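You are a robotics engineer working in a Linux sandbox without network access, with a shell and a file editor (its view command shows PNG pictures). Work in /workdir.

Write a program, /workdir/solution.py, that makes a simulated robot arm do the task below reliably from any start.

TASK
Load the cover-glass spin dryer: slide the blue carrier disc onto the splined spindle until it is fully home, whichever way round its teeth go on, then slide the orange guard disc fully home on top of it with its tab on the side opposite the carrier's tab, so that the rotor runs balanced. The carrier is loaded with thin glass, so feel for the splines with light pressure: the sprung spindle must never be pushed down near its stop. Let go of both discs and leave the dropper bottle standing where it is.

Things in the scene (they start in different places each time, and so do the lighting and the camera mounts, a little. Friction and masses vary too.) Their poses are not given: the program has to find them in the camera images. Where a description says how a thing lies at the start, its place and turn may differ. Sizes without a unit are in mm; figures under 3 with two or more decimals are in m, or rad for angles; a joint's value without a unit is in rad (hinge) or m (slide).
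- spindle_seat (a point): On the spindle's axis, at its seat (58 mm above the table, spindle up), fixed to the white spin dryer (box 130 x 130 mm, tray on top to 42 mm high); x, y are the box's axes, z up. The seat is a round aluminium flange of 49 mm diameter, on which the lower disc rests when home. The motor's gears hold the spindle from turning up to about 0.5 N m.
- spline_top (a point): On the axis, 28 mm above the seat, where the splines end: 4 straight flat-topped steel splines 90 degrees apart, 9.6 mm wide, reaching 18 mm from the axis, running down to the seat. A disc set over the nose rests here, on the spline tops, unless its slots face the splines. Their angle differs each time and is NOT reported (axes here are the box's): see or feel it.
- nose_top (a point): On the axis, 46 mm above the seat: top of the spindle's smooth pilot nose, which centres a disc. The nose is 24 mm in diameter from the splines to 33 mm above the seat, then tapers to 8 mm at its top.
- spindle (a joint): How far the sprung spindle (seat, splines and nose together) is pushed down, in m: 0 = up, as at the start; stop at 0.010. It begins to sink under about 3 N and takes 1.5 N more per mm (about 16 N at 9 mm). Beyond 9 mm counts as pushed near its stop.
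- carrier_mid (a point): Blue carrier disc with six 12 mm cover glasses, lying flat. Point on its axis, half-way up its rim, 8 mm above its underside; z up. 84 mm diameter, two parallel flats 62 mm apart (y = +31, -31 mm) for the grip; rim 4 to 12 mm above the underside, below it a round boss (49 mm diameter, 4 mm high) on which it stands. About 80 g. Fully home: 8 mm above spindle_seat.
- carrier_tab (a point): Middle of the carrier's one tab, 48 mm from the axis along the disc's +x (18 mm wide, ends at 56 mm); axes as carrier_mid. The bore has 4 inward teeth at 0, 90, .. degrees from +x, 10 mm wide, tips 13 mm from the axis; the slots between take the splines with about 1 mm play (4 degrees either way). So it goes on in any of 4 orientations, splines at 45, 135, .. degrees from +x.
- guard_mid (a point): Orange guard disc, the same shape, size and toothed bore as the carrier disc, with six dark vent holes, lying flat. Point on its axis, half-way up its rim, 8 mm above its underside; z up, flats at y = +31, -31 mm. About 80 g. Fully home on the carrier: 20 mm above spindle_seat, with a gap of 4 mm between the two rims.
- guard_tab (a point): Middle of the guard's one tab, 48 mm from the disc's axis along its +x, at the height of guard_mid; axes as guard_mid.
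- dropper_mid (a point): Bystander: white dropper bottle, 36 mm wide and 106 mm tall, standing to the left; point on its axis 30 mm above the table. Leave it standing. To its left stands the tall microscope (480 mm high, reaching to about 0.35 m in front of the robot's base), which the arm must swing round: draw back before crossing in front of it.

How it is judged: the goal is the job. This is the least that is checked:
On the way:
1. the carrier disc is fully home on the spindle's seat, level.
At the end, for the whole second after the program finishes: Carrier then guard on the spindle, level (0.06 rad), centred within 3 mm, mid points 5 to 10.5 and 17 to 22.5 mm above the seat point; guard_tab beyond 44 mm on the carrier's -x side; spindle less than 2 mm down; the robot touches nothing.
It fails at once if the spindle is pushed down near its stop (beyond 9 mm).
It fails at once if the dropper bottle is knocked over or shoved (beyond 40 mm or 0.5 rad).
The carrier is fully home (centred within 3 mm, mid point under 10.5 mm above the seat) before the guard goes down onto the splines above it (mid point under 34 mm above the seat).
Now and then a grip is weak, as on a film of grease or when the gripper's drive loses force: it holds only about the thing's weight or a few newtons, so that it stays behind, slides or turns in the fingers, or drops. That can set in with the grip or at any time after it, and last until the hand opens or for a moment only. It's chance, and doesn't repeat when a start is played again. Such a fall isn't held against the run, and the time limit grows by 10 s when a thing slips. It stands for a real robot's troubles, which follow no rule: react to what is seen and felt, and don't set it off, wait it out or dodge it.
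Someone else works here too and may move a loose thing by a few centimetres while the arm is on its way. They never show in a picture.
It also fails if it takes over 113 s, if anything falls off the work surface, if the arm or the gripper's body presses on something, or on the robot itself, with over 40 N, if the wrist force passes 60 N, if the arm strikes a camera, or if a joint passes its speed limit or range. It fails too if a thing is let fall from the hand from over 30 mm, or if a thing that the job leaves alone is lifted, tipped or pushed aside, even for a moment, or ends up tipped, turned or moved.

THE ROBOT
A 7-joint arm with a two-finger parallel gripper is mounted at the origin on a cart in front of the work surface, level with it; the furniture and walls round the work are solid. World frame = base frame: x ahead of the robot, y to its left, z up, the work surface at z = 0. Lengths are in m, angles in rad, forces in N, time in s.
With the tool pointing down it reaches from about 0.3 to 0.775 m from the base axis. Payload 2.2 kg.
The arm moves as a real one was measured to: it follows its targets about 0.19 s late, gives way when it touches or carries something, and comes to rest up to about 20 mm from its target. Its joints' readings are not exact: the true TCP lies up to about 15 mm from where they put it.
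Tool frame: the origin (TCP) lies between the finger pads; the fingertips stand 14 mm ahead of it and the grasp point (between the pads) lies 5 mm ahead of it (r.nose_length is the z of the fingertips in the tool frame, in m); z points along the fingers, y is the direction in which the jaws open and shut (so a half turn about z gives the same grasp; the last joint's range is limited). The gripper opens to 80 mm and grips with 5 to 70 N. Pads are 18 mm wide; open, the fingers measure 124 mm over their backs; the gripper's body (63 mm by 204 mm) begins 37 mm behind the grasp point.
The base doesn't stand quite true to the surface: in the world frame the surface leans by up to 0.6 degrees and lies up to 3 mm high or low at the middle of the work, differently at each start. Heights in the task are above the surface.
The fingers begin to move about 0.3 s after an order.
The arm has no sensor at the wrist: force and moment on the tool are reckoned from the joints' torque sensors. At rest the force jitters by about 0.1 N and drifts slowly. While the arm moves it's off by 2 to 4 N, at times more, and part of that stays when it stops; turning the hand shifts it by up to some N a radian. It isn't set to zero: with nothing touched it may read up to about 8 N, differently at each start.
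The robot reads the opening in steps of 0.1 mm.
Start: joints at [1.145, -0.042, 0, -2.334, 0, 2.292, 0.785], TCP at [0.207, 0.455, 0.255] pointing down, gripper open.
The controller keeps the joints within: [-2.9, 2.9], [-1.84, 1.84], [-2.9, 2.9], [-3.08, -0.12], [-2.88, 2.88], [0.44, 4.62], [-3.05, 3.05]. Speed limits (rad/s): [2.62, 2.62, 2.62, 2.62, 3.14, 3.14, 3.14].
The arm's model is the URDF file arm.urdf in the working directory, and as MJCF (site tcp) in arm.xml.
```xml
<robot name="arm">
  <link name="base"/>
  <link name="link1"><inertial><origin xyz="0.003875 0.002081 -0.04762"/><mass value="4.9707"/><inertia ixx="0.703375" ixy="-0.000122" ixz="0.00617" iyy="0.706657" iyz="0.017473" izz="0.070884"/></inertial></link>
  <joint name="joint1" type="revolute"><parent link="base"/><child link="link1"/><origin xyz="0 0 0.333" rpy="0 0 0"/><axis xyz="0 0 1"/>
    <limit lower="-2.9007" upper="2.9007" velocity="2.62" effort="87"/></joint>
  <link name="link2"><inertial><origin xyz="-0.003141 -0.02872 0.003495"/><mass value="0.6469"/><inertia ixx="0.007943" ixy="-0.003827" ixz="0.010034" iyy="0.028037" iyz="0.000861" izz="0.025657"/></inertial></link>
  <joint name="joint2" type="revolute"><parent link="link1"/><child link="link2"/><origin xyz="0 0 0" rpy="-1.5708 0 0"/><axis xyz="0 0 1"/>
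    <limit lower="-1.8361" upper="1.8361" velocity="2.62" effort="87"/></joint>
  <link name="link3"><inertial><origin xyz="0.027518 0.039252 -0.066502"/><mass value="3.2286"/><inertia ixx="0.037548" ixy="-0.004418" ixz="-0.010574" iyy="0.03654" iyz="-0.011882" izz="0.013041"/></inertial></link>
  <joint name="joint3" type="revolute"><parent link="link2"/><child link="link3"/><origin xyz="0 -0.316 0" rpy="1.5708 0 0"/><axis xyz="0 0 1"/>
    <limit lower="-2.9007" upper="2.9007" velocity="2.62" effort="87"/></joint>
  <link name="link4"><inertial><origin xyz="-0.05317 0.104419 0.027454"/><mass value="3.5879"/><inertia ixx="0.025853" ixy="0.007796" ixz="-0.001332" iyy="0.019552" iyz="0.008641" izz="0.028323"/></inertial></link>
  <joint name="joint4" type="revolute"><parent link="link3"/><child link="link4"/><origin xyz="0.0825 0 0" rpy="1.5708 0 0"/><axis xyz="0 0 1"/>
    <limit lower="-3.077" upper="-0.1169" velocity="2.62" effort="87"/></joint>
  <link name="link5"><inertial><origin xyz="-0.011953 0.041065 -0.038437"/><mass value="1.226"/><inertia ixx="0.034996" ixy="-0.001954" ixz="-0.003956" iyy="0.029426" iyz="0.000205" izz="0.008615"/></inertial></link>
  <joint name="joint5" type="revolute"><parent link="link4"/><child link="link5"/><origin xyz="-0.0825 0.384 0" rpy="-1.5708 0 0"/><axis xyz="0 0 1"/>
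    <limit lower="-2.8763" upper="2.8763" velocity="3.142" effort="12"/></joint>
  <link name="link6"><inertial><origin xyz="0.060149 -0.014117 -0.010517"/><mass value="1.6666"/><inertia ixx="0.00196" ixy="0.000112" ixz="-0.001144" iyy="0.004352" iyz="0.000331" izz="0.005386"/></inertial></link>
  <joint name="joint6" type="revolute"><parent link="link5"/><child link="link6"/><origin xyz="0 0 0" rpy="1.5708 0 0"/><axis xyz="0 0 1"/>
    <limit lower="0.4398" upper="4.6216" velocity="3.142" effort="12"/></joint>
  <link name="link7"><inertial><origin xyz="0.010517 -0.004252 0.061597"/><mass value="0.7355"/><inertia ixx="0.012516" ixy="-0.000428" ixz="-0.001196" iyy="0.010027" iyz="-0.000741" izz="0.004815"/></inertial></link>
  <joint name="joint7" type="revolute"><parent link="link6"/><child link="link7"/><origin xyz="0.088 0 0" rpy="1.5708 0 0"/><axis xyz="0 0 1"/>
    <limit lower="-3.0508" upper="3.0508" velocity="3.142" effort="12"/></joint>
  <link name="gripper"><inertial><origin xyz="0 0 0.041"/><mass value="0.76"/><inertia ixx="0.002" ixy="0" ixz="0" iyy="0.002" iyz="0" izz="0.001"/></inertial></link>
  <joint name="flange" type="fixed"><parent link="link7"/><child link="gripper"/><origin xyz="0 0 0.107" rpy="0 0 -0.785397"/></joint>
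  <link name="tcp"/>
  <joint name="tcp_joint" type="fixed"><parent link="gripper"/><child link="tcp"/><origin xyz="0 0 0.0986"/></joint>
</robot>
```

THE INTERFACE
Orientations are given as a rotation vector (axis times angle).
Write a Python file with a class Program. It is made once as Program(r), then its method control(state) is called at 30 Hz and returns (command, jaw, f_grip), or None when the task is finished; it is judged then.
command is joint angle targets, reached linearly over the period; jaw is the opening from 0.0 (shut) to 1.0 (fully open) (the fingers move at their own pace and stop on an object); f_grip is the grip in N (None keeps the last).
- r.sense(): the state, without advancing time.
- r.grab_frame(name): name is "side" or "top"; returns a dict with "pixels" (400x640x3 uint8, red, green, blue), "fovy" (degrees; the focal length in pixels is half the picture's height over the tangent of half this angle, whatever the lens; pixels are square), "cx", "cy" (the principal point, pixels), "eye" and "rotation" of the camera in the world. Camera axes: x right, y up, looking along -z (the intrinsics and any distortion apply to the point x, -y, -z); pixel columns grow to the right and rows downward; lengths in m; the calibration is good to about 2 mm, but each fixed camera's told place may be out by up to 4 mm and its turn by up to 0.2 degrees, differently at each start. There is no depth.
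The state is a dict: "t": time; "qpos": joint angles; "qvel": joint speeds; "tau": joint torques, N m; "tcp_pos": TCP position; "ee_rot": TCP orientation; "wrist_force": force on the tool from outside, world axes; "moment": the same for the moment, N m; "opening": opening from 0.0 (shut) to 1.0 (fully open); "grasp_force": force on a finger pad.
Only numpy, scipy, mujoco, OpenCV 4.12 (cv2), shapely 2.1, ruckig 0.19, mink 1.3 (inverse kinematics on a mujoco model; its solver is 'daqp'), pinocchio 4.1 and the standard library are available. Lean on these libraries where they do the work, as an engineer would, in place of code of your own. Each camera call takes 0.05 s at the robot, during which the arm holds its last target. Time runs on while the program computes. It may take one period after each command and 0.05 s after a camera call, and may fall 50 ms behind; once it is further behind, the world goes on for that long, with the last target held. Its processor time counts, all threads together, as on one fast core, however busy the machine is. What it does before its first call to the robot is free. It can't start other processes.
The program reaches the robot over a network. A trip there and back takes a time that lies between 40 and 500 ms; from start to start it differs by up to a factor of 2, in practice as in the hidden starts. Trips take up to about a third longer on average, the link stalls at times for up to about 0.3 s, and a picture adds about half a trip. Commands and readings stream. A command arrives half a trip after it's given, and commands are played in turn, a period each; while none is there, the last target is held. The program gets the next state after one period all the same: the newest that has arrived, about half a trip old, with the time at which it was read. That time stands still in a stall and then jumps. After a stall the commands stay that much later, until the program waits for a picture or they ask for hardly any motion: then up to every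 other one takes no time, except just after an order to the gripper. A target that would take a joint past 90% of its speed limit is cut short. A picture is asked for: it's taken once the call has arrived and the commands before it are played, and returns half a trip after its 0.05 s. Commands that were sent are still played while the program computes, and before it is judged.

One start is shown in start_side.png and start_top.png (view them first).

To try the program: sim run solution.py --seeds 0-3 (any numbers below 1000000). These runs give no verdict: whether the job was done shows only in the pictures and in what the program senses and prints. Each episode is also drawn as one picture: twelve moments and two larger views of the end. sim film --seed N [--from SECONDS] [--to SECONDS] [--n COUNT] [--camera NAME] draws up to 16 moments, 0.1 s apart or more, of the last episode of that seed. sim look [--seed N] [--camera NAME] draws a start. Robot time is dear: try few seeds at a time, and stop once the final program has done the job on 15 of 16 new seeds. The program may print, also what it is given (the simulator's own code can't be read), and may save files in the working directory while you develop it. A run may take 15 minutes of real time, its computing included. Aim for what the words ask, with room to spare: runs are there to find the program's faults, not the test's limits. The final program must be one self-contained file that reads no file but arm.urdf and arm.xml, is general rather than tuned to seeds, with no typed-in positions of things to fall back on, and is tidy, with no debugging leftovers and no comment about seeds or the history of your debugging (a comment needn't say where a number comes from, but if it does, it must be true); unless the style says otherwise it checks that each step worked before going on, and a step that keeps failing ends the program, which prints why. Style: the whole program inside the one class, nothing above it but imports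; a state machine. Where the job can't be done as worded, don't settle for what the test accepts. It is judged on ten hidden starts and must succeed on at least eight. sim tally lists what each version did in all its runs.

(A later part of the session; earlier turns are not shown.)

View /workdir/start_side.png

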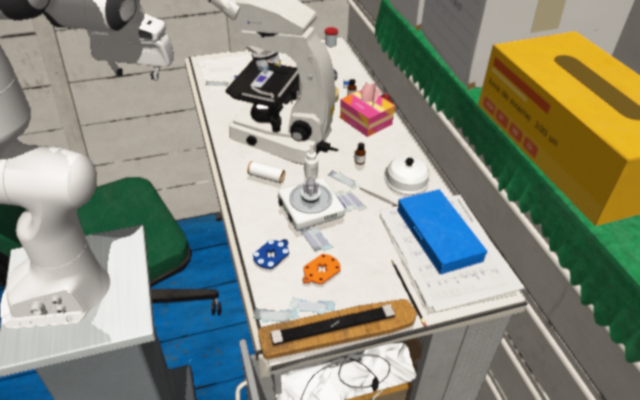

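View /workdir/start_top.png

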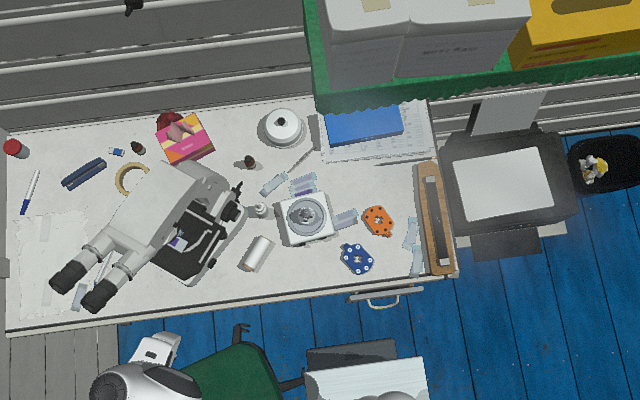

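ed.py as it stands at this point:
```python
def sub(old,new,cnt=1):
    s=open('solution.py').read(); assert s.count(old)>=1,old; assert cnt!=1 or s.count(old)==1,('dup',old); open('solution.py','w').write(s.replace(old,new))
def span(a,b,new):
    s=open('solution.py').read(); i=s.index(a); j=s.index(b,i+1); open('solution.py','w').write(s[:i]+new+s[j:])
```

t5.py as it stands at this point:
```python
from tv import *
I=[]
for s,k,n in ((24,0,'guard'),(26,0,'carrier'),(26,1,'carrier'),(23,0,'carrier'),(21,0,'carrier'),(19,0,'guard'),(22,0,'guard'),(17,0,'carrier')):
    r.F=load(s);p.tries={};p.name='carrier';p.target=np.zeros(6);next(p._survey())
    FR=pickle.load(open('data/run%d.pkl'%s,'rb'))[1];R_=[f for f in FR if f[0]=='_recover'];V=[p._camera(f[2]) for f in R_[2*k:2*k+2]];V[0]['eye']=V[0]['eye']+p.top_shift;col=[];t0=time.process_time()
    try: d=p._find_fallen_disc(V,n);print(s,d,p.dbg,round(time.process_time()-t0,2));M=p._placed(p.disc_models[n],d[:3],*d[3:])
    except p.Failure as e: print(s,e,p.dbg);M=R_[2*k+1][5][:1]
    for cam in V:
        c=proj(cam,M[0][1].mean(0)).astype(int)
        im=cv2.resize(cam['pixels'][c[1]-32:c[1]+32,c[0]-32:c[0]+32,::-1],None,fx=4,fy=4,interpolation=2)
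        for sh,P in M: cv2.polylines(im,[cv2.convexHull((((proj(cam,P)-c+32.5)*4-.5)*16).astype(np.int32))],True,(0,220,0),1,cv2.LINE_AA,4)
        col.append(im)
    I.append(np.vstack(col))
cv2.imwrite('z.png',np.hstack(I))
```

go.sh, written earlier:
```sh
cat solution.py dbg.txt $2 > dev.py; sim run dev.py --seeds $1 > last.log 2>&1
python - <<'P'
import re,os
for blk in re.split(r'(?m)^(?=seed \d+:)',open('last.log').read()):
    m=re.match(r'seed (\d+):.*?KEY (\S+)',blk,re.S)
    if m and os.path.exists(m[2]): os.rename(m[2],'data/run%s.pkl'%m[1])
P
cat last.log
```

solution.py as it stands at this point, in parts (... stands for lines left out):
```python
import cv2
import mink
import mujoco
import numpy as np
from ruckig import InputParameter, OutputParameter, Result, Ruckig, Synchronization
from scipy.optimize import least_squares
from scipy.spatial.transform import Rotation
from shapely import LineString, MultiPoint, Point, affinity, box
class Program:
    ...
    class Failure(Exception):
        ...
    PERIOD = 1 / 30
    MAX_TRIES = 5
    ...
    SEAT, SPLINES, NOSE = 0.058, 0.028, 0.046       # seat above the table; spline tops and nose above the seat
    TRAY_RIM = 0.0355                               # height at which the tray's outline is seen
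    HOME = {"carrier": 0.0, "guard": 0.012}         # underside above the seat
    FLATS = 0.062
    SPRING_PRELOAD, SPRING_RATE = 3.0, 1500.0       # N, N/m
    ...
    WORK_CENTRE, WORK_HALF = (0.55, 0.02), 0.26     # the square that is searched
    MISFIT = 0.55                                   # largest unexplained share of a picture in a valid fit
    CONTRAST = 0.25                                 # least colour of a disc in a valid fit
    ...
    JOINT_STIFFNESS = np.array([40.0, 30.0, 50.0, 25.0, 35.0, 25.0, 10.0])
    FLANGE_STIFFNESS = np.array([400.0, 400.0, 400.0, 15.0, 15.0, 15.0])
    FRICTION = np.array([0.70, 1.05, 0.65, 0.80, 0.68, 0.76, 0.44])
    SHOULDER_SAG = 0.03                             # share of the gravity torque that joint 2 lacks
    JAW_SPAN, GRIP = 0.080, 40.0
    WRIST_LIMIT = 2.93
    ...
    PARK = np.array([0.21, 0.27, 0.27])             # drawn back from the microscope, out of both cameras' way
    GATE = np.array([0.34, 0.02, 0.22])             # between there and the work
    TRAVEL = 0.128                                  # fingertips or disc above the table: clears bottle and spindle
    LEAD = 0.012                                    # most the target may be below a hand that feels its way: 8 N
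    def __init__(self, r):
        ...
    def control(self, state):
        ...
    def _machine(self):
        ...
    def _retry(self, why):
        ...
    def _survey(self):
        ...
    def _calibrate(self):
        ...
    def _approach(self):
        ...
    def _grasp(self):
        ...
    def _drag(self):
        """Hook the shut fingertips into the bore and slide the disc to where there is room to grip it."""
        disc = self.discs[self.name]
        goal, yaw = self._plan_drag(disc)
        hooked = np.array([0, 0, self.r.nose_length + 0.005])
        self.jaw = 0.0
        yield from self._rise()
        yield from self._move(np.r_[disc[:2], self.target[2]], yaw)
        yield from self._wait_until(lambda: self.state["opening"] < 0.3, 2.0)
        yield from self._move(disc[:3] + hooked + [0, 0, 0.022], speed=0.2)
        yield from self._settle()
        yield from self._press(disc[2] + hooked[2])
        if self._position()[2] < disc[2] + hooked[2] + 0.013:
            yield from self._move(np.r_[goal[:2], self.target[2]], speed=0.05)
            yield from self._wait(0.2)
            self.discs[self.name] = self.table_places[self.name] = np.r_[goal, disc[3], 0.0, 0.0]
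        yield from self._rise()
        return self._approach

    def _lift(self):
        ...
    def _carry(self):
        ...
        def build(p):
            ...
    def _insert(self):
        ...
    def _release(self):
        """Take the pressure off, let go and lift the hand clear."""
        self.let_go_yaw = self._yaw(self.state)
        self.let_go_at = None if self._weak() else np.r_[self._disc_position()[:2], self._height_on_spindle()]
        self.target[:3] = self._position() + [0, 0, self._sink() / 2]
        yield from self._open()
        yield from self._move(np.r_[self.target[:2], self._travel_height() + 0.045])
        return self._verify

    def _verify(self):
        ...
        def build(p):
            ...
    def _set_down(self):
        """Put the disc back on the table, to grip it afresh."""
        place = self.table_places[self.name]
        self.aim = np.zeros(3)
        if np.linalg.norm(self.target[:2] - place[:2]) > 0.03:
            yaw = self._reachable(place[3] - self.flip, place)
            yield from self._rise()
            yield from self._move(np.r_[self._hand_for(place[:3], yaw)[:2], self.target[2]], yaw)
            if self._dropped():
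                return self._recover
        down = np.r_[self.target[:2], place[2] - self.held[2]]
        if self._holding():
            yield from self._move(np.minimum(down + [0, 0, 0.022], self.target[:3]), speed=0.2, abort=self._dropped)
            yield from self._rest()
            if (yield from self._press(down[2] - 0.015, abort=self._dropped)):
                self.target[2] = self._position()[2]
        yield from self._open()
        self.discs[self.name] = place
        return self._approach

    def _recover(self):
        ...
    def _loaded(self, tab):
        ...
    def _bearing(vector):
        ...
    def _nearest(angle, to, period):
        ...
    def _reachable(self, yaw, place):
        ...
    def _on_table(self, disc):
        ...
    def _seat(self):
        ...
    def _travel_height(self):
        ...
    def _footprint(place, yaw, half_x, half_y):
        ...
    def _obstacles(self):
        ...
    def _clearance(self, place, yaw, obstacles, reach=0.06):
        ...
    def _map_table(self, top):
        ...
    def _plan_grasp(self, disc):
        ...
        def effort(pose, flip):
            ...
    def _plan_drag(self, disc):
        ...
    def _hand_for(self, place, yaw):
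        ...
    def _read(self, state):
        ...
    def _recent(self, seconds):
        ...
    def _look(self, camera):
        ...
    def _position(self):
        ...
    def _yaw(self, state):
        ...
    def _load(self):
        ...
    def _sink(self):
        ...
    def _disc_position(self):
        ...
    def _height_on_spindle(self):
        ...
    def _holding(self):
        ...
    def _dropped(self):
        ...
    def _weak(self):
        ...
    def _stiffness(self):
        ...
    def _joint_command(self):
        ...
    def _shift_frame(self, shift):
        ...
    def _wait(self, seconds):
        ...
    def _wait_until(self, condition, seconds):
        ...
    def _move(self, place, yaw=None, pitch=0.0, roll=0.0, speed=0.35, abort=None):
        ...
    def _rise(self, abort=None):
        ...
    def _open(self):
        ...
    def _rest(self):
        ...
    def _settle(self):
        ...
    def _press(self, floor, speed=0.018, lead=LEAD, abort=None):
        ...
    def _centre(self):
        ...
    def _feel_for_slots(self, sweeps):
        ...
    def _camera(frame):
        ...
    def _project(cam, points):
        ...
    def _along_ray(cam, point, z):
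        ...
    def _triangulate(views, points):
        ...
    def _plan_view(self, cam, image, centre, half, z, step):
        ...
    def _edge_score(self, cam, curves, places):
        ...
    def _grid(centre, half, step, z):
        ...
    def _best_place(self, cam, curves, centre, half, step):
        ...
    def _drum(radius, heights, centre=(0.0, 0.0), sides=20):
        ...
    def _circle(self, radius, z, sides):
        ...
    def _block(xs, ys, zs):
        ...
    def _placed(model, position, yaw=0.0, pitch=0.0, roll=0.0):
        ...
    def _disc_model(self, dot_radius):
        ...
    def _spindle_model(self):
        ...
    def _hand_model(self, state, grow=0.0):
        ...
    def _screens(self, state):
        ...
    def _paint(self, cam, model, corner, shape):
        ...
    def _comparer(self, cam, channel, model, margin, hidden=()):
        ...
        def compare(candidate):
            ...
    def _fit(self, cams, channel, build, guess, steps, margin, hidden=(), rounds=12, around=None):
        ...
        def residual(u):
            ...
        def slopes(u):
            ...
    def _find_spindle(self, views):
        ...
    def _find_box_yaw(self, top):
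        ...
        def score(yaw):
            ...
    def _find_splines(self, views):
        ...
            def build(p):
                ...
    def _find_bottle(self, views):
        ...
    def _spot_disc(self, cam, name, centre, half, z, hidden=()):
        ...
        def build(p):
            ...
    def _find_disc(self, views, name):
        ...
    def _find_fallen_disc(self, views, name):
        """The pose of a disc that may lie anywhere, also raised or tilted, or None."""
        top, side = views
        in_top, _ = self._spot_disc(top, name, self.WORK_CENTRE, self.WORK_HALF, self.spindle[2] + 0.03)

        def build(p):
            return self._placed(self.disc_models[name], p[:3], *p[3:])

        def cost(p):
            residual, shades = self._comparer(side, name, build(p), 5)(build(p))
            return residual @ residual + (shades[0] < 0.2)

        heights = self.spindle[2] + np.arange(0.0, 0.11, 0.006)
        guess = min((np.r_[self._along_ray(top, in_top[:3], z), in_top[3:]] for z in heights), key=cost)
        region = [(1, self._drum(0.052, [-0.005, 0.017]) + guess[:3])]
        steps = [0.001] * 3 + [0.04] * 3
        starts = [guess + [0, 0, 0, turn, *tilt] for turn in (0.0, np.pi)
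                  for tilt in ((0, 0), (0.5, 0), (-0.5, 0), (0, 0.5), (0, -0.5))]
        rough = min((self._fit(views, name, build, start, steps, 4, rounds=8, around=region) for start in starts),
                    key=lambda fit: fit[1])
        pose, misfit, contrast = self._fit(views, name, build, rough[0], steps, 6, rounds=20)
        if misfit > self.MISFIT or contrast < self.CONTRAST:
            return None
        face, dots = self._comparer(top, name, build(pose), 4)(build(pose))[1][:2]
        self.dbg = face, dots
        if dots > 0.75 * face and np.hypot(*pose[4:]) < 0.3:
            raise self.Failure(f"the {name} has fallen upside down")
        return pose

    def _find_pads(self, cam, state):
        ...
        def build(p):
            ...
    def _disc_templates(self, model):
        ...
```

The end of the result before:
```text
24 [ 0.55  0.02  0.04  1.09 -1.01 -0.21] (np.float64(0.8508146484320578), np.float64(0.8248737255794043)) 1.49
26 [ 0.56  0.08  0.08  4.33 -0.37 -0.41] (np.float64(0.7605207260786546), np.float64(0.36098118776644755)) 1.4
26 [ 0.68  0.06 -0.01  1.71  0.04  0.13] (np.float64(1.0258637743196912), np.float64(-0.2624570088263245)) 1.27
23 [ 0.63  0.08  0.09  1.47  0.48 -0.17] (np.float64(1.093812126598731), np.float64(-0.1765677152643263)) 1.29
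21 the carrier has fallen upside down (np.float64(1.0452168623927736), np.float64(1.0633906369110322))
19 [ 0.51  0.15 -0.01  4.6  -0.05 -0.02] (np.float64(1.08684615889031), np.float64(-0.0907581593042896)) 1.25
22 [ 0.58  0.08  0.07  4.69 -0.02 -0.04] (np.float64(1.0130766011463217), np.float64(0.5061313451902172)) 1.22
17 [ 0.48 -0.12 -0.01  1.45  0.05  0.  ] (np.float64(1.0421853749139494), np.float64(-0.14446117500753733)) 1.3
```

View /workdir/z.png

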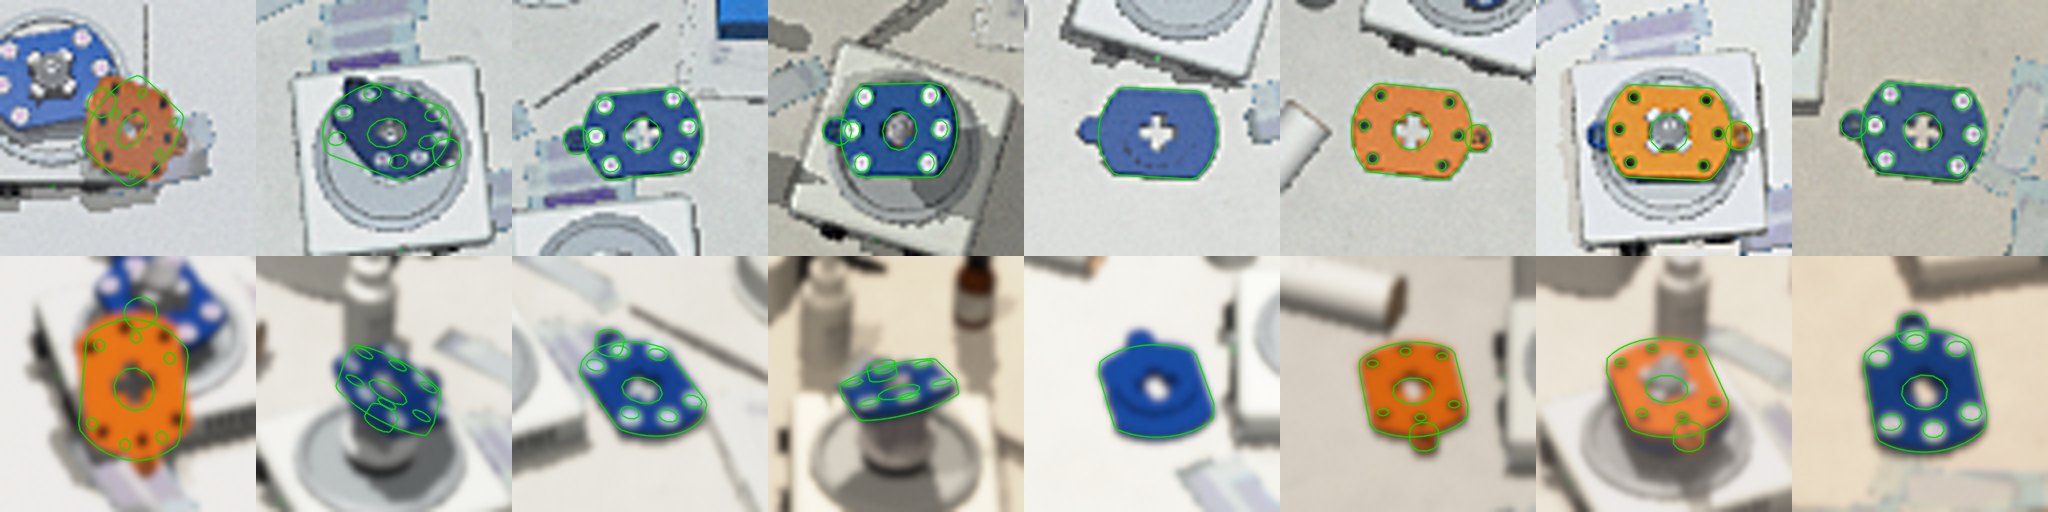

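```bash
cd /workdir; python - <<'E'
from ed import *
span("        starts = [guess + [0, 0, 0, turn","        if misfit > self.MISFIT or contrast < self.CONTRAST:\n            return None\n        face",'''        for changes in ([(0, 0, 0, turn, 0, 0) for turn in np.arange(8) * np.pi / 4],
                        [(0, 0, 0, turn, 0, 0) for turn in (0.0, -0.4, 0.4)]):
            guess = min((self._fit(views, name, build, guess + change, steps, 4, rounds=10, around=region)
                         for change in changes), key=lambda fit: fit[1])[0]
        pose, misfit, contrast = self._fit(views, name, build, guess, steps, 6, rounds=20)
''')
sub("""        for changes in ([(0, 0, 0, turn, 0, 0) for turn in np.arange(8) * np.pi / 4],
                        [(0, 0, 0, turn, 0, 0) for turn in (0.0, -0.4, 0.4)]):
            guess = min((self._fit(views, name, build, guess + change, steps, 4, rounds=10, around=region)
                         for change in changes), key=lambda fit: fit[1])[0]
""","""        guess = min((self._fit(views, name, build, guess + [0, 0, 0, turn, 0, 0], steps, 4, rounds=15, around=region)
                     for turn in np.arange(8) * np.pi / 4), key=lambda fit: fit[1])[0]
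""")
sub("dots > 0.75 * face","dots > 0.88 * face")
sub("""        yield from self._open()
        self.discs[self.name] = place
        return self._approach
""","""        yield from self._open()
        self.discs[self.name] = place
        return self._recover if self._position()[2] > down[2] + 0.08 else self._approach
""")
E
python t5.py
```

View /workdir/z.png

```text
24 [0.55 0.02 0.04 4.64 0.87 0.05] (np.float64(1.0707645420905734), np.float64(-0.4351225290881178)) 1.9
26 [0.56 0.08 0.08 6.98 0.51 0.44] (np.float64(1.0213945964934912), np.float64(-0.233362090402586)) 1.43
26 [ 0.68  0.06 -0.01  1.71  0.05  0.1 ] (np.float64(1.026283922507178), np.float64(-0.2482069444117589)) 1.01
23 [ 0.63  0.08  0.09  1.47  0.48 -0.17] (np.float64(1.0921534576507816), np.float64(-0.1731975467113284)) 1.59
21 the carrier has fallen upside down (np.float64(1.0457470445961803), np.float64(1.0617611860164193))
19 [ 0.51  0.15 -0.01  4.6  -0.05 -0.02] (np.float64(1.08684615889031), np.float64(-0.0907581593042896)) 1.43
22 [ 0.58  0.08  0.07  4.69 -0.02 -0.04] (np.float64(1.0130766011463217), np.float64(0.5061313451902172)) 1.59
17 [ 0.48 -0.12 -0.01  1.45  0.05  0.  ] (np.float64(1.0421853749139494), np.float64(-0.14446117500753733)) 0.84
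```

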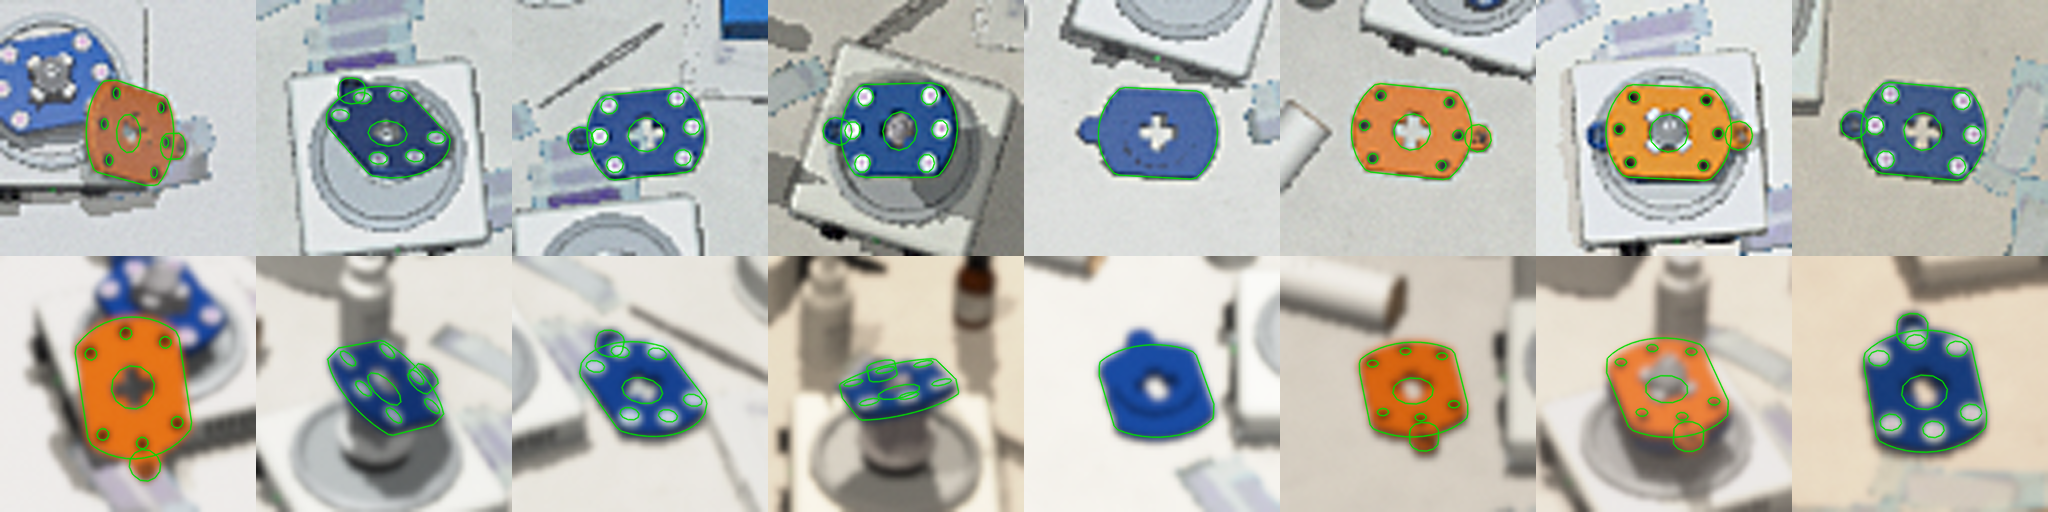

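```bash
cd /workdir; python - <<'E'
from ed import *
sub("        self.dbg = face, dots\n","")
sub('''        hooked = np.array([0, 0, self.r.nose_length + 0.005])
''','''        bore = disc[:3] + Rotation.from_euler("xyz", disc[:2:-1]).apply([0, 0, 0.012])
        hooked = bore + [0, 0, self.r.nose_length - 0.007]
''')
sub("np.r_[disc[:2], self.target[2]], yaw)","np.r_[hooked[:2], self.target[2]], yaw)")
sub("disc[:3] + hooked + [0, 0, 0.022]","hooked + [0, 0, 0.024]")
sub("self._press(disc[2] + hooked[2])","self._press(hooked[2])")
sub("< disc[2] + hooked[2] + 0.013","< hooked[2] + 0.013")
E
sh go.sh 24,26 inj_now.txt | grep -v -e settled -e KEY -e printed -e offset -e calibrate -e held -e drawn -e fit_recover; cat solution.py | head -480
```

```text
seed 24: ran (108.35 s, 4.63 s of it while the program computed)
  peaks (forces smoothed over 0.04 s; joint_speed as a share of its limit): {'wrist_N': 30.33, 'joint_speed': 0.53}; upsets: ['carrier was moved 35 mm at 3.2 s']
    MODE drop guard 0.025
      3.4 spindle [584.2  72.9 -13.6] bottle [600.  196.5 -13.6] load [97. 83.] spot [448.9  11.5 -14. ] 
      7.0   press True load 9.4 yaw  err [-0.6 -0.6 14.5] h 18.9
      8.6 carrier _approach
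     10.8   seen [-31.9 -15.2] -0.5 0.26
    10.8 s, carrier: it has been moved
     10.8 carrier _approach
     13.3   seen [0. 0.] 0.0 0.34
     16.8   press True load 9.6 yaw  err [-0.4 -0.7 10.2] h 0.6
     20.9   fit_carry [0.2 4.4] 0.12 0.92
     26.6   press True load 5.5 yaw 0.1 err [ 0.1 -0.3 12. ] h 5.7
     26.6   seated-spindle [ 0.1 -0.3] yaw-load 0.1
     28.8   fit_verify [   1.2    0.9 1694. ] 0.12 0.88
     28.8   fit_verify [   0.1    1.8 1649.8] 0.16 0.86
     28.8 guard _approach
     32.9   seen [0.2 0.4] -0.3 0.08
     36.2   press True load 7.7 yaw  err [-3.3 -0.4  9.1] h 3.1
     40.5 INJECT
    41.9 s, guard: it slipped out of the fingers
     41.9 guard _recover
     48.9 guard _approach
    50.0 s, guard: it cannot be gripped where it lies
     54.4   press True load 7.0 yaw  err [ 0.4 -0.4 12. ] h 14.4
     56.8 guard _approach
     58.8   seen [32.2 49.4] -71.0 1.0
    58.8 s, guard: not seen lying flat where it was
     58.8 guard _recover
     64.9 guard _approach
    66.0 s, guard: it cannot be gripped where it lies
     70.1   press True load 4.5 yaw  err [-0.2 -0.5 10.9] h 13.0
     72.2 guard _approach
     74.1   seen [16.5 47. ] -37.9 1.0
    74.1 s, guard: not seen lying flat where it was
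     74.1 guard _recover
     80.2 guard _approach
    81.4 s, guard: it cannot be gripped where it lies
     85.5   press True load 4.6 yaw  err [-0.2 -0.4 10.3] h 12.5
     87.7 guard _approach
     89.6   seen [16.2 59.6] -6.5 0.07
    89.6 s, guard: it has been moved
     89.6 guard _approach
     92.3   seen [3.5 9.6] -0.7 0.33
    92.3 s, guard: it cannot be gripped where it lies
    101.6   press True load 0.1 yaw  err [-0.   2.5 23.6] h 52.6
    102.4 guard _approach
    104.2   seen [ -5.5 -16.3] -0.4 0.21
    104.2 s, guard: it has been moved
    104.2 guard _approach
    106.8   seen [-1.8 -6. ] 179.6 0.39
    106.8 FAIL guard: it cannot be gripped where it lies (5 times)
seed 26: ran (68.43 s, 1.73 s of it while the program computed)
  peaks (forces smoothed over 0.04 s; joint_speed as a share of its limit): {'wrist_N': 14.65, 'joint_speed': 0.57}
    MODE drop carrier 0.008
      3.6 spindle [561.8  78.7  -6.7] bottle [591.5 218.9  -6.7] load [37. 78.] spot [ 534.  -100.9   -6.9] 
      7.8   press True load 8.9 yaw  err [-2.4 -2.2 14. ] h 11.6
      9.5 carrier _approach
     12.0   seen [0.9 1.5] 1.3 0.2
     15.7   press True load 4.6 yaw  err [-0.3  1.7 12. ] h -1.5
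     18.7 INJECT
    19.9 s, carrier: it slipped out of the fingers
     19.9 carrier _recover
     27.0 carrier _approach
     34.1   press False load 2.1 yaw  err [-1.1 -0.4 -1.3] h -2.6
     38.5   fit_carry [ 1.8 -1.6] 0.16 0.92
     44.5   press True load 5.8 yaw 0.0 err [ 0.8  1.3 12. ] h 2.4
     44.5   seated-spindle [0.8 1.3] yaw-load 0.0
     46.9   fit_verify [ -0.    0.  646.3] 0.17 0.83
     46.9   fit_verify [-10.6  59.9 126.8] 0.78 -0.35
     46.9 guard _approach
     50.3   seen [0.5 2.1] -1.5 0.04
     53.9   press True load 7.8 yaw  err [-2.3  0.7 11.7] h -0.9
     58.8   fit_carry [ 2.  -0.4] 0.04 1.03
     64.6   press True load 4.7 yaw 0.2 err [ 2.2  2.4 12. ] h 10.4
     64.6   seated-spindle [2.9 3.3] yaw-load 0.2
     66.9   fit_verify [   0.    10.8 3765.3] 0.1 0.92
     66.9   fit_verify [  -0.1   10.7 3773.2] 0.1 0.92
     66.9 DONE
2 run
import cv2
import mink
import mujoco
import numpy as np
from ruckig import InputParameter, OutputParameter, Result, Ruckig, Synchronization
from scipy.optimize import least_squares
from scipy.spatial.transform import Rotation
from shapely import LineString, MultiPoint, Point, affinity, box


class Program:
    """Loads the spin dryer: the carrier, then the guard with its tab opposite, onto the splined spindle.

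    A state machine. Each state is a generator that yields once per control period and returns the next state:

        survey -> calibrate -> approach -> grasp -> lift -> carry -> insert -> release -> verify -> approach / done

    drag (no room to grip the disc), set_down (it is badly held) and recover (it fell, or is not home) lead back
    to approach.

    Places are kept in the side camera's frame, since that camera also sees the hand; `offset` takes the arm's
    readings there. A pose is (x, y, z, yaw, pitch, roll); a disc's origin is the middle of its underside.
    """

    class Failure(Exception):
        """The job cannot go on."""

    PERIOD = 1 / 30
    MAX_TRIES = 5

    # The things (m)
    SEAT, SPLINES, NOSE = 0.058, 0.028, 0.046       # seat above the table; spline tops and nose above the seat
    TRAY_RIM = 0.0355                               # height at which the tray's outline is seen
    HOME = {"carrier": 0.0, "guard": 0.012}         # underside above the seat
    FLATS = 0.062
    SPRING_PRELOAD, SPRING_RATE = 3.0, 1500.0       # N, N/m

    # Vision
    WORK_CENTRE, WORK_HALF = (0.55, 0.02), 0.26     # the square that is searched
    MISFIT = 0.55                                   # largest unexplained share of a picture in a valid fit
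    CONTRAST = 0.25                                 # least colour of a disc in a valid fit

    # The arm: its controller's stiffness and its joints' friction, fitted to logged motions
    JOINT_STIFFNESS = np.array([40.0, 30.0, 50.0, 25.0, 35.0, 25.0, 10.0])
    FLANGE_STIFFNESS = np.array([400.0, 400.0, 400.0, 15.0, 15.0, 15.0])
    FRICTION = np.array([0.70, 1.05, 0.65, 0.80, 0.68, 0.76, 0.44])
    SHOULDER_SAG = 0.03                             # share of the gravity torque that joint 2 lacks
    JAW_SPAN, GRIP = 0.080, 40.0
    WRIST_LIMIT = 2.93

    # Motion
    PARK = np.array([0.21, 0.27, 0.27])             # drawn back from the microscope, out of both cameras' way
    GATE = np.array([0.34, 0.02, 0.22])             # between there and the work
    TRAVEL = 0.128                                  # fingertips or disc above the table: clears bottle and spindle
    LEAD = 0.012                                    # most the target may be below a hand that feels its way: 8 N

    def __init__(self, r):
        cv2.setNumThreads(1)
        self.r = r
        self.model = mujoco.MjModel.from_xml_path("arm.xml")
        self.arm = mink.Configuration(self.model)
        self.tool_task = mink.FrameTask("tcp", "site", position_cost=1.0, orientation_cost=1.0)
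        self.elbow_task = mink.PostureTask(self.model, cost=[0, 0, 0.3, 0, 0, 0, 0])
        self.elbow_task.set_target(np.zeros(7))

        self.spindle_model = self._spindle_model()
        self.disc_models = {"carrier": self._disc_model(0.006), "guard": self._disc_model(0.0035)}
        self.templates = {name: self._disc_templates(model) for name, model in self.disc_models.items()}

        self.state = self.target = self.running = None
        self.history = []                           # (time, TCP height, upward force) of recent readings
        self.sliding = np.zeros(7)                  # the way each joint last moved, -1 to 1
        self.trim = np.zeros(7)                     # torque that takes out what error is left at rest
        self.zero = 0.0                             # upward force read with nothing touched
        self.offset = np.zeros(3)
        self.jaw = 1.0

        self.name = "carrier"                       # the disc being loaded
        self.tries = {}
        self.discs, self.table_places = {}, {}
        self.spindle = self.box_yaw = self.bottle = None
        self.free_spot = self.open_table = None     # a bare place to touch; the area where a disc may be put
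        self.top_shift = None                       # makes the top camera agree with the side camera
        self.facing = None                          # hand yaw at which the side camera sees between the jaws
        self.clear_yaw = self.load_yaw = None       # hand yaws at the spindle: clearest of the bottle; on the splines
        self.carrier_tab = None                     # direction of the loaded carrier's tab
        self.held = self.flip = None                # the disc's origin in the hand (z up); its yaw less the hand's
        self.aim = np.zeros(3)                      # the hand's error across the jaws, seen over the spindle
        self.last_shift = np.zeros(2)               # where the held disc was last seen, less where it was expected
        self.nudge = 0.0                            # aim across the jaws, changed after a finger lands on the disc
        self.seat_error = np.zeros(3)               # where the seat was felt, less where it was seen
        self.let_go_at = self.let_go_yaw = None     # x, y and height above the seat, if firmly held; the hand's yaw

    def control(self, state):
        self._read(state)
        if self.running is None:
            self.arm.update(state["qpos"])
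            self.target = np.r_[state["tcp_pos"], self._yaw(state), 0.0, 0.0]
            self.running = self._machine()
        try:
            next(self.running)
        except StopIteration:
            return None
        return self._joint_command(), self.jaw, self.GRIP

    def _machine(self):
        step = self._survey
        try:
            while step is not None:
                step = yield from step()
            print("Both discs are home, with their tabs opposite.")
        except self.Failure as why:
            print(f"Stopped in {step.__name__.strip('_')}: {why}")

    def _retry(self, why):
        """Count a setback; the same one too often ends the program."""
        why = f"{self.name}: {why}"
        self.tries[why] = self.tries.get(why, 0) + 1
        if self.tries[why] >= self.MAX_TRIES:
            raise self.Failure(f"{why} ({self.MAX_TRIES} times)")
        print(f"{self.state['t']:.1f} s, {why}")

    # ------------------------------------------------------------------ states

    def _survey(self):
        """Find everything from the start pose, then swing round the microscope."""
        views = [self._look("top"), self._look("side")]
        found = self._find_spindle(views)
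        if found is None:
            self._retry("the spin dryer is not seen")
            return self._survey
        self.spindle, self.top_shift = found
        views[0]["eye"] = views[0]["eye"] + self.top_shift
        self.bottle = self._find_bottle(views)
        self.discs = {name: self._find_disc(views, name) for name in self.HOME}
        if self.bottle is None or any(pose is None for pose in self.discs.values()):
            self._retry("a disc or the bottle is not seen")
            return self._survey
        self.table_places = dict(self.discs)
        self.box_yaw = self._find_box_yaw(views[0])

        self.facing = self._bearing(self.spindle - views[1]["eye"])
        to_bottle = self.bottle - self.spindle
        near = np.linalg.norm(to_bottle) < 0.16
        self.clear_yaw = self._nearest(self._bearing(to_bottle), self.facing, np.pi) if near else self.facing
        self.load_yaw = self._nearest(self._find_splines(views) + np.pi / 4, self.clear_yaw, np.pi / 2)
        self.free_spot, self.open_table = self._map_table(views[0])
        yield from self._move(self.PARK, self.facing)
        yield from self._move(self.GATE)
        return self._calibrate

    def _calibrate(self):
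        """Touch the bare table and look at the pads there: that gives the error of the arm's readings."""
        spot = self.free_spot
        self.jaw = 0.0
        tips = np.array([0, 0, self.r.nose_length])
        yield from self._move(spot + tips + [0, 0, self.TRAVEL + 0.02])
        yield from self._move(spot + tips + [0, 0, 0.03])
        yield from self._rest()
        touched = yield from self._press(spot[2] - 0.025, speed=0.025, lead=0.016)
        reading = self.state["tcp_pos"][2]
        self.target[2] = reading + self.offset[2] + 0.003
        yield from self._wait(0.3)
        self._shift_frame([0, 0, spot[2] + tips[2] - reading - self.offset[2]])
        shift = self._find_pads(self._look("side"), self.state) if touched else None
        if shift is not None:
            self._shift_frame(shift)
        yield from self._rise()
        if shift is None:
            self._retry("the pads are not seen" if touched else "the table is not felt")
            return self._calibrate
        return self._approach

    def _approach(self):
        """Hover over the disc and look again, since it may have been moved."""
        disc = self.discs[self.name]
        hand, _ = self._plan_grasp(disc)
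        self.jaw = 1.0
        if np.linalg.norm(hand[:2] - self.target[:2]) > 0.004 or abs(hand[3] - self.target[3]) > 0.05:
            yield from self._rise()
            yield from self._move(np.r_[hand[:2], self._travel_height()], hand[3])
        if not self._on_table(disc):
            return self._grasp
        yield from self._move(hand[:3] + [0, 0, 0.075])
        yield from self._wait(0.25)
        seen, misfit = self._spot_disc(self._look("side"), self.name, disc, 0.06, disc[2], self._screens(self.state))
        turned = self._nearest(seen[3] - disc[3], 0.0, np.pi)
        moved = np.linalg.norm(seen[:2] - disc[:2])
        if misfit > (self.MISFIT if moved < 0.01 else 0.35):
            self._retry("not seen lying flat where it was")
            return self._recover
        if moved > 0.004 or abs(turned) > 0.08:
            seen[3] = disc[3] + turned
            self.discs[self.name] = self.table_places[self.name] = seen
        if moved > 0.015 or abs(turned) > 0.25:
            self._retry("it has been moved")
            return self._approach
        return self._grasp

    def _grasp(self):
        """Straddle the flats, go down until the fingertips are level with the underside, and grip."""
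        disc = self.discs[self.name]
        on_table = self._on_table(disc)
        hand, room = self._plan_grasp(disc)
        leaning = np.hypot(*disc[4:]) > 0.4 and np.linalg.norm(disc[:2] - self.spindle[:2]) > 0.03
        if room < 0.003 or leaning:
            self._retry("it cannot be gripped where it lies")
            return self._drag
        yield from self._move(hand[:3] + [0, 0, 0.024 if on_table and room > 0.009 else 0.05], *hand[3:])
        yield from self._settle()
        touched = yield from self._press(hand[2] - 0.016 if on_table else hand[2] + 0.001)
        if self._position()[2] > hand[2] + 0.009 or (on_table and not touched):
            self._retry("a finger landed on something" if touched else "the table is not felt")
            if on_table and self._position()[2] > hand[2] + 0.018:
                return self._drag
            self.nudge = -0.004 if self.nudge > 0 else 0.004
            return self._approach if on_table else self._recover
        underside = self._position()[2] - self.r.nose_length if on_table else disc[2]
        if touched:
            self.target[2] = self._position()[2] + 0.002
            yield from self._wait(0.15)
        self.jaw = 0.0
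        yield from self._wait_until(lambda: self.state["grasp_force"] > 0.85 * self.GRIP, 1.6)
        if not self._holding():
            self._retry("the grip missed")
            return self._recover
        centre = np.r_[disc[:2], underside] - self._position()
        self.held = Rotation.from_euler("xyz", self.target[:2:-1]).inv().apply(centre) * [1, 0, 1]
        self.aim = np.zeros(3)
        return self._lift

    def _drag(self):
        """Hook the shut fingertips into the bore and slide the disc to where there is room to grip it."""
        disc = self.discs[self.name]
        goal, yaw = self._plan_drag(disc)
        bore = disc[:3] + Rotation.from_euler("xyz", disc[:2:-1]).apply([0, 0, 0.012])
        hooked = bore + [0, 0, self.r.nose_length - 0.007]
        self.jaw = 0.0
        yield from self._rise()
        yield from self._move(np.r_[hooked[:2], self.target[2]], yaw)
        yield from self._wait_until(lambda: self.state["opening"] < 0.3, 2.0)
        yield from self._move(hooked + [0, 0, 0.024], speed=0.2)
        yield from self._settle()
        yield from self._press(hooked[2])
        if self._position()[2] < hooked[2] + 0.013:
            yield from self._move(np.r_[goal[:2], self.target[2]], speed=0.05)
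            yield from self._wait(0.2)
            self.discs[self.name] = self.table_places[self.name] = np.r_[goal, disc[3], 0.0, 0.0]
        yield from self._rise()
        return self._approach

    def _lift(self):
        """Lift the disc, and put it back at once if the grip feels weak."""
        yield from self._move(self.target[:3] + [0, 0, 0.015], speed=0.06, abort=self._weak)
        yield from self._rise(abort=self._weak)
        if not self._weak():
            return self._carry
        self._retry("the grip is weak")
        if self._on_table(self.discs[self.name]):
            return self._set_down
        yield from self._move(np.r_[self.target[:2], self.discs[self.name][2] + 0.006 - self.held[2]], speed=0.1)
        return self._recover

    def _carry(self):
        """Bring the disc over the spindle, check how it sits in the fingers and line it up."""
        above = self._seat() + [0, 0, self.NOSE + 0.014]
        view_yaw = np.clip(self.load_yaw, self.facing - 0.5, self.facing + 0.5)
        yield from self._move(self._hand_for(above + [0, 0, 0.008], view_yaw), view_yaw)
        yield from self._wait(0.4)
        cam = self._look("side")
        if self._dropped():
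            self._retry("it slipped out of the fingers")
            return self._recover

        expected, yaw = self._disc_position(), self._yaw(self.state) + self.flip

        def build(p):
            return self._placed(self.disc_models[self.name], expected + [p[0], p[1], 0.0], yaw)

        shift, misfit, contrast = self._fit([cam], self.name, build, [0, 0], [0.001] * 2, 7, self._screens(self.state))
        # A shift that is the same after a fresh grip is the arm's error, not a slip.
        explained = min(np.linalg.norm(shift) - 0.011, np.linalg.norm(shift - self.last_shift) - 0.005) < 0
        self.last_shift = shift
        if misfit > self.MISFIT or contrast < self.CONTRAST or not explained:
            self._retry("it has shifted in the fingers")
            return self._set_down
        along = np.array([np.cos(view_yaw), np.sin(view_yaw)])
        self.held[0] += shift @ along
        self.aim = np.r_[shift - (shift @ along) * along, 0.0]
        yield from self._move(self._hand_for(above, self.load_yaw), self.load_yaw)
        yield from self._settle()
        return self._insert

    def _insert(self):
        """Lower the disc under light pressure; where it rests on the spline tops, turn it until it sinks in."""
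        home = self.HOME[self.name]
        floor = self._hand_for(self._seat() + [0, 0, home - 0.018], self.load_yaw)[2]
        sweeps = [self.load_yaw + 0.15, self.load_yaw - 0.22]
        if self.name == "carrier":
            way = 1 if self.load_yaw < self.clear_yaw else -1
            sweeps += [self.clear_yaw - way * 0.85, self.clear_yaw + way * 0.85, self.clear_yaw - way * 0.85]
        else:
            sweeps += [self.load_yaw + 0.3, self.load_yaw - 0.3]
        stops = []
        while sweeps and len(stops) < 10:
            touched = yield from self._press(floor, abort=self._dropped)
            stops.append(self._height_on_spindle())
            if self._dropped() or not touched:
                self._retry("it slid in the fingers on the spindle")
                return self._release
            if stops[-1] < home + 0.0095:
                return self._release
            yield from self._centre()
            if abs(stops[-1] - self.SPLINES) < 0.01:
                yield from self._feel_for_slots(sweeps)
            elif len(stops) > 2 and np.ptp(stops[-3:]) < 0.002:
                break
        if self._height_on_spindle() < self.SPLINES + 0.007:
            self._retry("it does not go down the splines")
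            return self._release
        self._retry("it does not go over the nose")
        return self._set_down

    def _release(self):
        """Take the pressure off, let go and lift the hand clear."""
        self.let_go_yaw = self._yaw(self.state)
        self.let_go_at = None if self._weak() else np.r_[self._disc_position()[:2], self._height_on_spindle()]
        self.target[:3] = self._position() + [0, 0, self._sink() / 2]
        yield from self._open()
        yield from self._move(np.r_[self.target[:2], self._travel_height() + 0.045])
        return self._verify

    def _verify(self):
        """Check in the picture that the disc is home, and keep what the hand has felt of the spindle's place."""
        yield from self._wait(0.2)
        cam = self._look("side")
        home, felt_tab = self.HOME[self.name], self.let_go_yaw + self.flip
        seat = self.spindle + [0, 0, self.SEAT]
        screens = self._screens(self.state) + [(1, self._drum([0.019, 0.019, 0.006], [0.014, 0.03, 0.047]) + seat)]

        def build(p):
            return self._placed(self.disc_models[self.name], seat + [p[0], 0.0, p[1]], p[2])

        fits = [self._fit([cam], self.name, build, [0.0, height, felt_tab], [0.001, 0.001, 0.03], 7, screens)
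                for height in (home, self.SPLINES)]
        (aside, height, tab), misfit, contrast = min(fits, key=lambda fit: fit[1])
        on_axis = misfit < self.MISFIT and contrast > self.CONTRAST and abs(aside) < 0.006
        if on_axis and misfit < 0.35 and abs(height - self.SPLINES) < 0.006:
            self._retry("it rests on the spline tops")
            self.discs[self.name] = np.r_[self._seat() + [0, 0, self.SPLINES], tab, 0.0, 0.0]
            return self._approach
        if not on_axis or abs(height - home) > 0.006:
            self._retry("not seen home after letting go")
            return self._recover
        if self.let_go_at is None or abs(tab - felt_tab) > 0.1:
            return self._loaded(tab)
        error = self.let_go_at - [*self._seat()[:2], home]
        if np.abs(error).max() < 0.009:
            self.seat_error += 0.7 * error
        return self._loaded(felt_tab)

    def _set_down(self):
        """Put the disc back on the table, to grip it afresh."""
        place = self.table_places[self.name]
        self.aim = np.zeros(3)
        if np.linalg.norm(self.target[:2] - place[:2]) > 0.03:
            yaw = self._reachable(place[3] - self.flip, place)
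            yield from self._rise()
            yield from self._move(np.r_[self._hand_for(place[:3], yaw)[:2], self.target[2]], yaw)
            if self._dropped():
                return self._recover
        down = np.r_[self.target[:2], place[2] - self.held[2]]
        if self._holding():
            yield from self._move(np.minimum(down + [0, 0, 0.022], self.target[:3]), speed=0.2, abort=self._dropped)
            yield from self._rest()
            if (yield from self._press(down[2] - 0.015, abort=self._dropped)):
                self.target[2] = self._position()[2]
        yield from self._open()
        self.discs[self.name] = place
        return self._recover if self._position()[2] > down[2] + 0.08 else self._approach

    def _recover(self):
        """Get out of both cameras' way and find out where the disc has ended up."""
        yield from self._open()
        yield from self._rise()
        yield from self._move(self.GATE, self.facing)
        yield from self._move(self.PARK)
        views = [self._look("top"), self._look("side")]
        views[0]["eye"] = views[0]["eye"] + self.top_shift
        disc = self._find_fallen_disc(views, self.name)
        if disc is None:
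            self._retry("it is nowhere to be seen")
            return self._recover
        tilt = np.hypot(*disc[4:])
        on_axis = np.linalg.norm(disc[:2] - self.spindle[:2]) < 0.008
        if on_axis and abs(disc[2] - self.spindle[2] - self.SEAT - self.HOME[self.name]) < 0.006:
            following = self._loaded(disc[3])
            if following is None:
                return None
        else:
            if tilt < (0.3 if disc[2] < self.spindle[2] + 0.004 else 0.15):
                disc[4:] = 0.0
            if self._on_table(disc):
                self.table_places[self.name] = disc
            self.discs[self.name] = disc
        yield from self._move(self.GATE)
        return self._approach

    def _loaded(self, tab):
        """The state that follows once the present disc is seen home with its tab in this direction."""
        if self.name == "guard":
            if np.cos(tab - self.carrier_tab) > -0.9:
                raise self.Failure("the guard is home, but its tab is not opposite the carrier's")
            return None
        self.name, self.carrier_tab, self.nudge = "guard", tab, 0.0
        self.load_yaw = self._nearest(tab, self.load_yaw, np.pi)
        return self._approach

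    # ------------------------------------------------------------------ planning

    @staticmethod
    def _bearing(vector):
        return np.arctan2(vector[1], vector[0])

    @staticmethod
    def _nearest(angle, to, period):
        """The angle, give or take whole periods, that is nearest to another."""
        return to + (angle - to + period / 2) % period - period / 2

    def _reachable(self, yaw, place):
        """The nearest yaw that the last joint can give the hand at this place."""
        middle = self._bearing(place) + np.pi / 4
        return np.clip(self._nearest(yaw, middle, 2 * np.pi), middle - self.WRIST_LIMIT, middle + self.WRIST_LIMIT)

    def _on_table(self, disc):
        return disc[2] < self.spindle[2] + 0.008 and not disc[4:].any()

    def _seat(self):
        return self.spindle + [0, 0, self.SEAT] + self.seat_error

    def _travel_height(self):
        return self.spindle[2] + self.TRAVEL + self.r.nose_length

    @staticmethod
    def _footprint(place, yaw, half_x, half_y):
        outline = affinity.rotate(box(-half_x, -half_y, half_x, half_y), yaw, use_radians=True)
        return affinity.translate(outline, *place[:2])

    def _obstacles(self):
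        """Outlines of what is in the way of the fingers, and of what is tall enough to meet the hand's body."""
        bottle = Point(self.bottle[:2]).buffer(0.018)
        low = [bottle, self._footprint(self.spindle, self.box_yaw, 0.065, 0.065)]
        tall = [bottle, Point(self.spindle[:2]).buffer(0.0245)]
        if self.name == "carrier":
            low.append(Point(self.discs["guard"][:2]).buffer(0.034))
        else:
            rim = self._footprint(self.spindle, self.carrier_tab, 0.042, 0.031) & Point(self.spindle[:2]).buffer(0.042)
            tab = Point(self.spindle[:2] + 0.047 * np.array([np.cos(self.carrier_tab), np.sin(self.carrier_tab)]))
            tall += [rim, tab.buffer(0.009)]
        return low, tall

    def _clearance(self, place, yaw, obstacles, reach=0.06):
        """Room round a hand that is down at the table, its fingers reaching this far out. Below 0: overlap."""
        inset = 0.008
        fingers = self._footprint(place, yaw, 0.01 - inset, reach - inset)
        body = self._footprint(place, yaw, 0.0315 - inset, 0.102 - inset)
        return min(fingers.distance(obstacles[0]).min(), body.distance(obstacles[1]).min()) - inset

    def _map_table(self, top):
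        """A bare spot where the shut fingers can touch the table in view, and the area where a disc may lie."""
        things = [self.spindle, *(disc[:3] for disc in self.discs.values())]
        middle, step = np.mean(things, axis=0), 0.003
        plan, places = self._plan_view(top, cv2.GaussianBlur(top["grey"], (3, 3), 0), middle, 0.27, middle[2], step)
        to_discs = np.min([np.linalg.norm(places - disc, axis=2) for disc in things[1:]], axis=0)
        plain = cv2.morphologyEx(np.log(plan + 10), cv2.MORPH_GRADIENT, np.ones((3, 3))) < 0.1
        bare = cv2.distanceTransform((plain | (to_discs < 0.07)).astype(np.uint8), cv2.DIST_L2, 5) * step
        inner = np.s_[30:-30:3, 30:-30:3]
        places, bare, to_discs = places[inner].reshape(-1, 3), bare[inner].ravel(), to_discs[inner].ravel()
        near = (np.abs(places[:, :2] - self.WORK_CENTRE) < [0.135, 0.2]).all(1)
        obstacles, options = self._obstacles(), []
```

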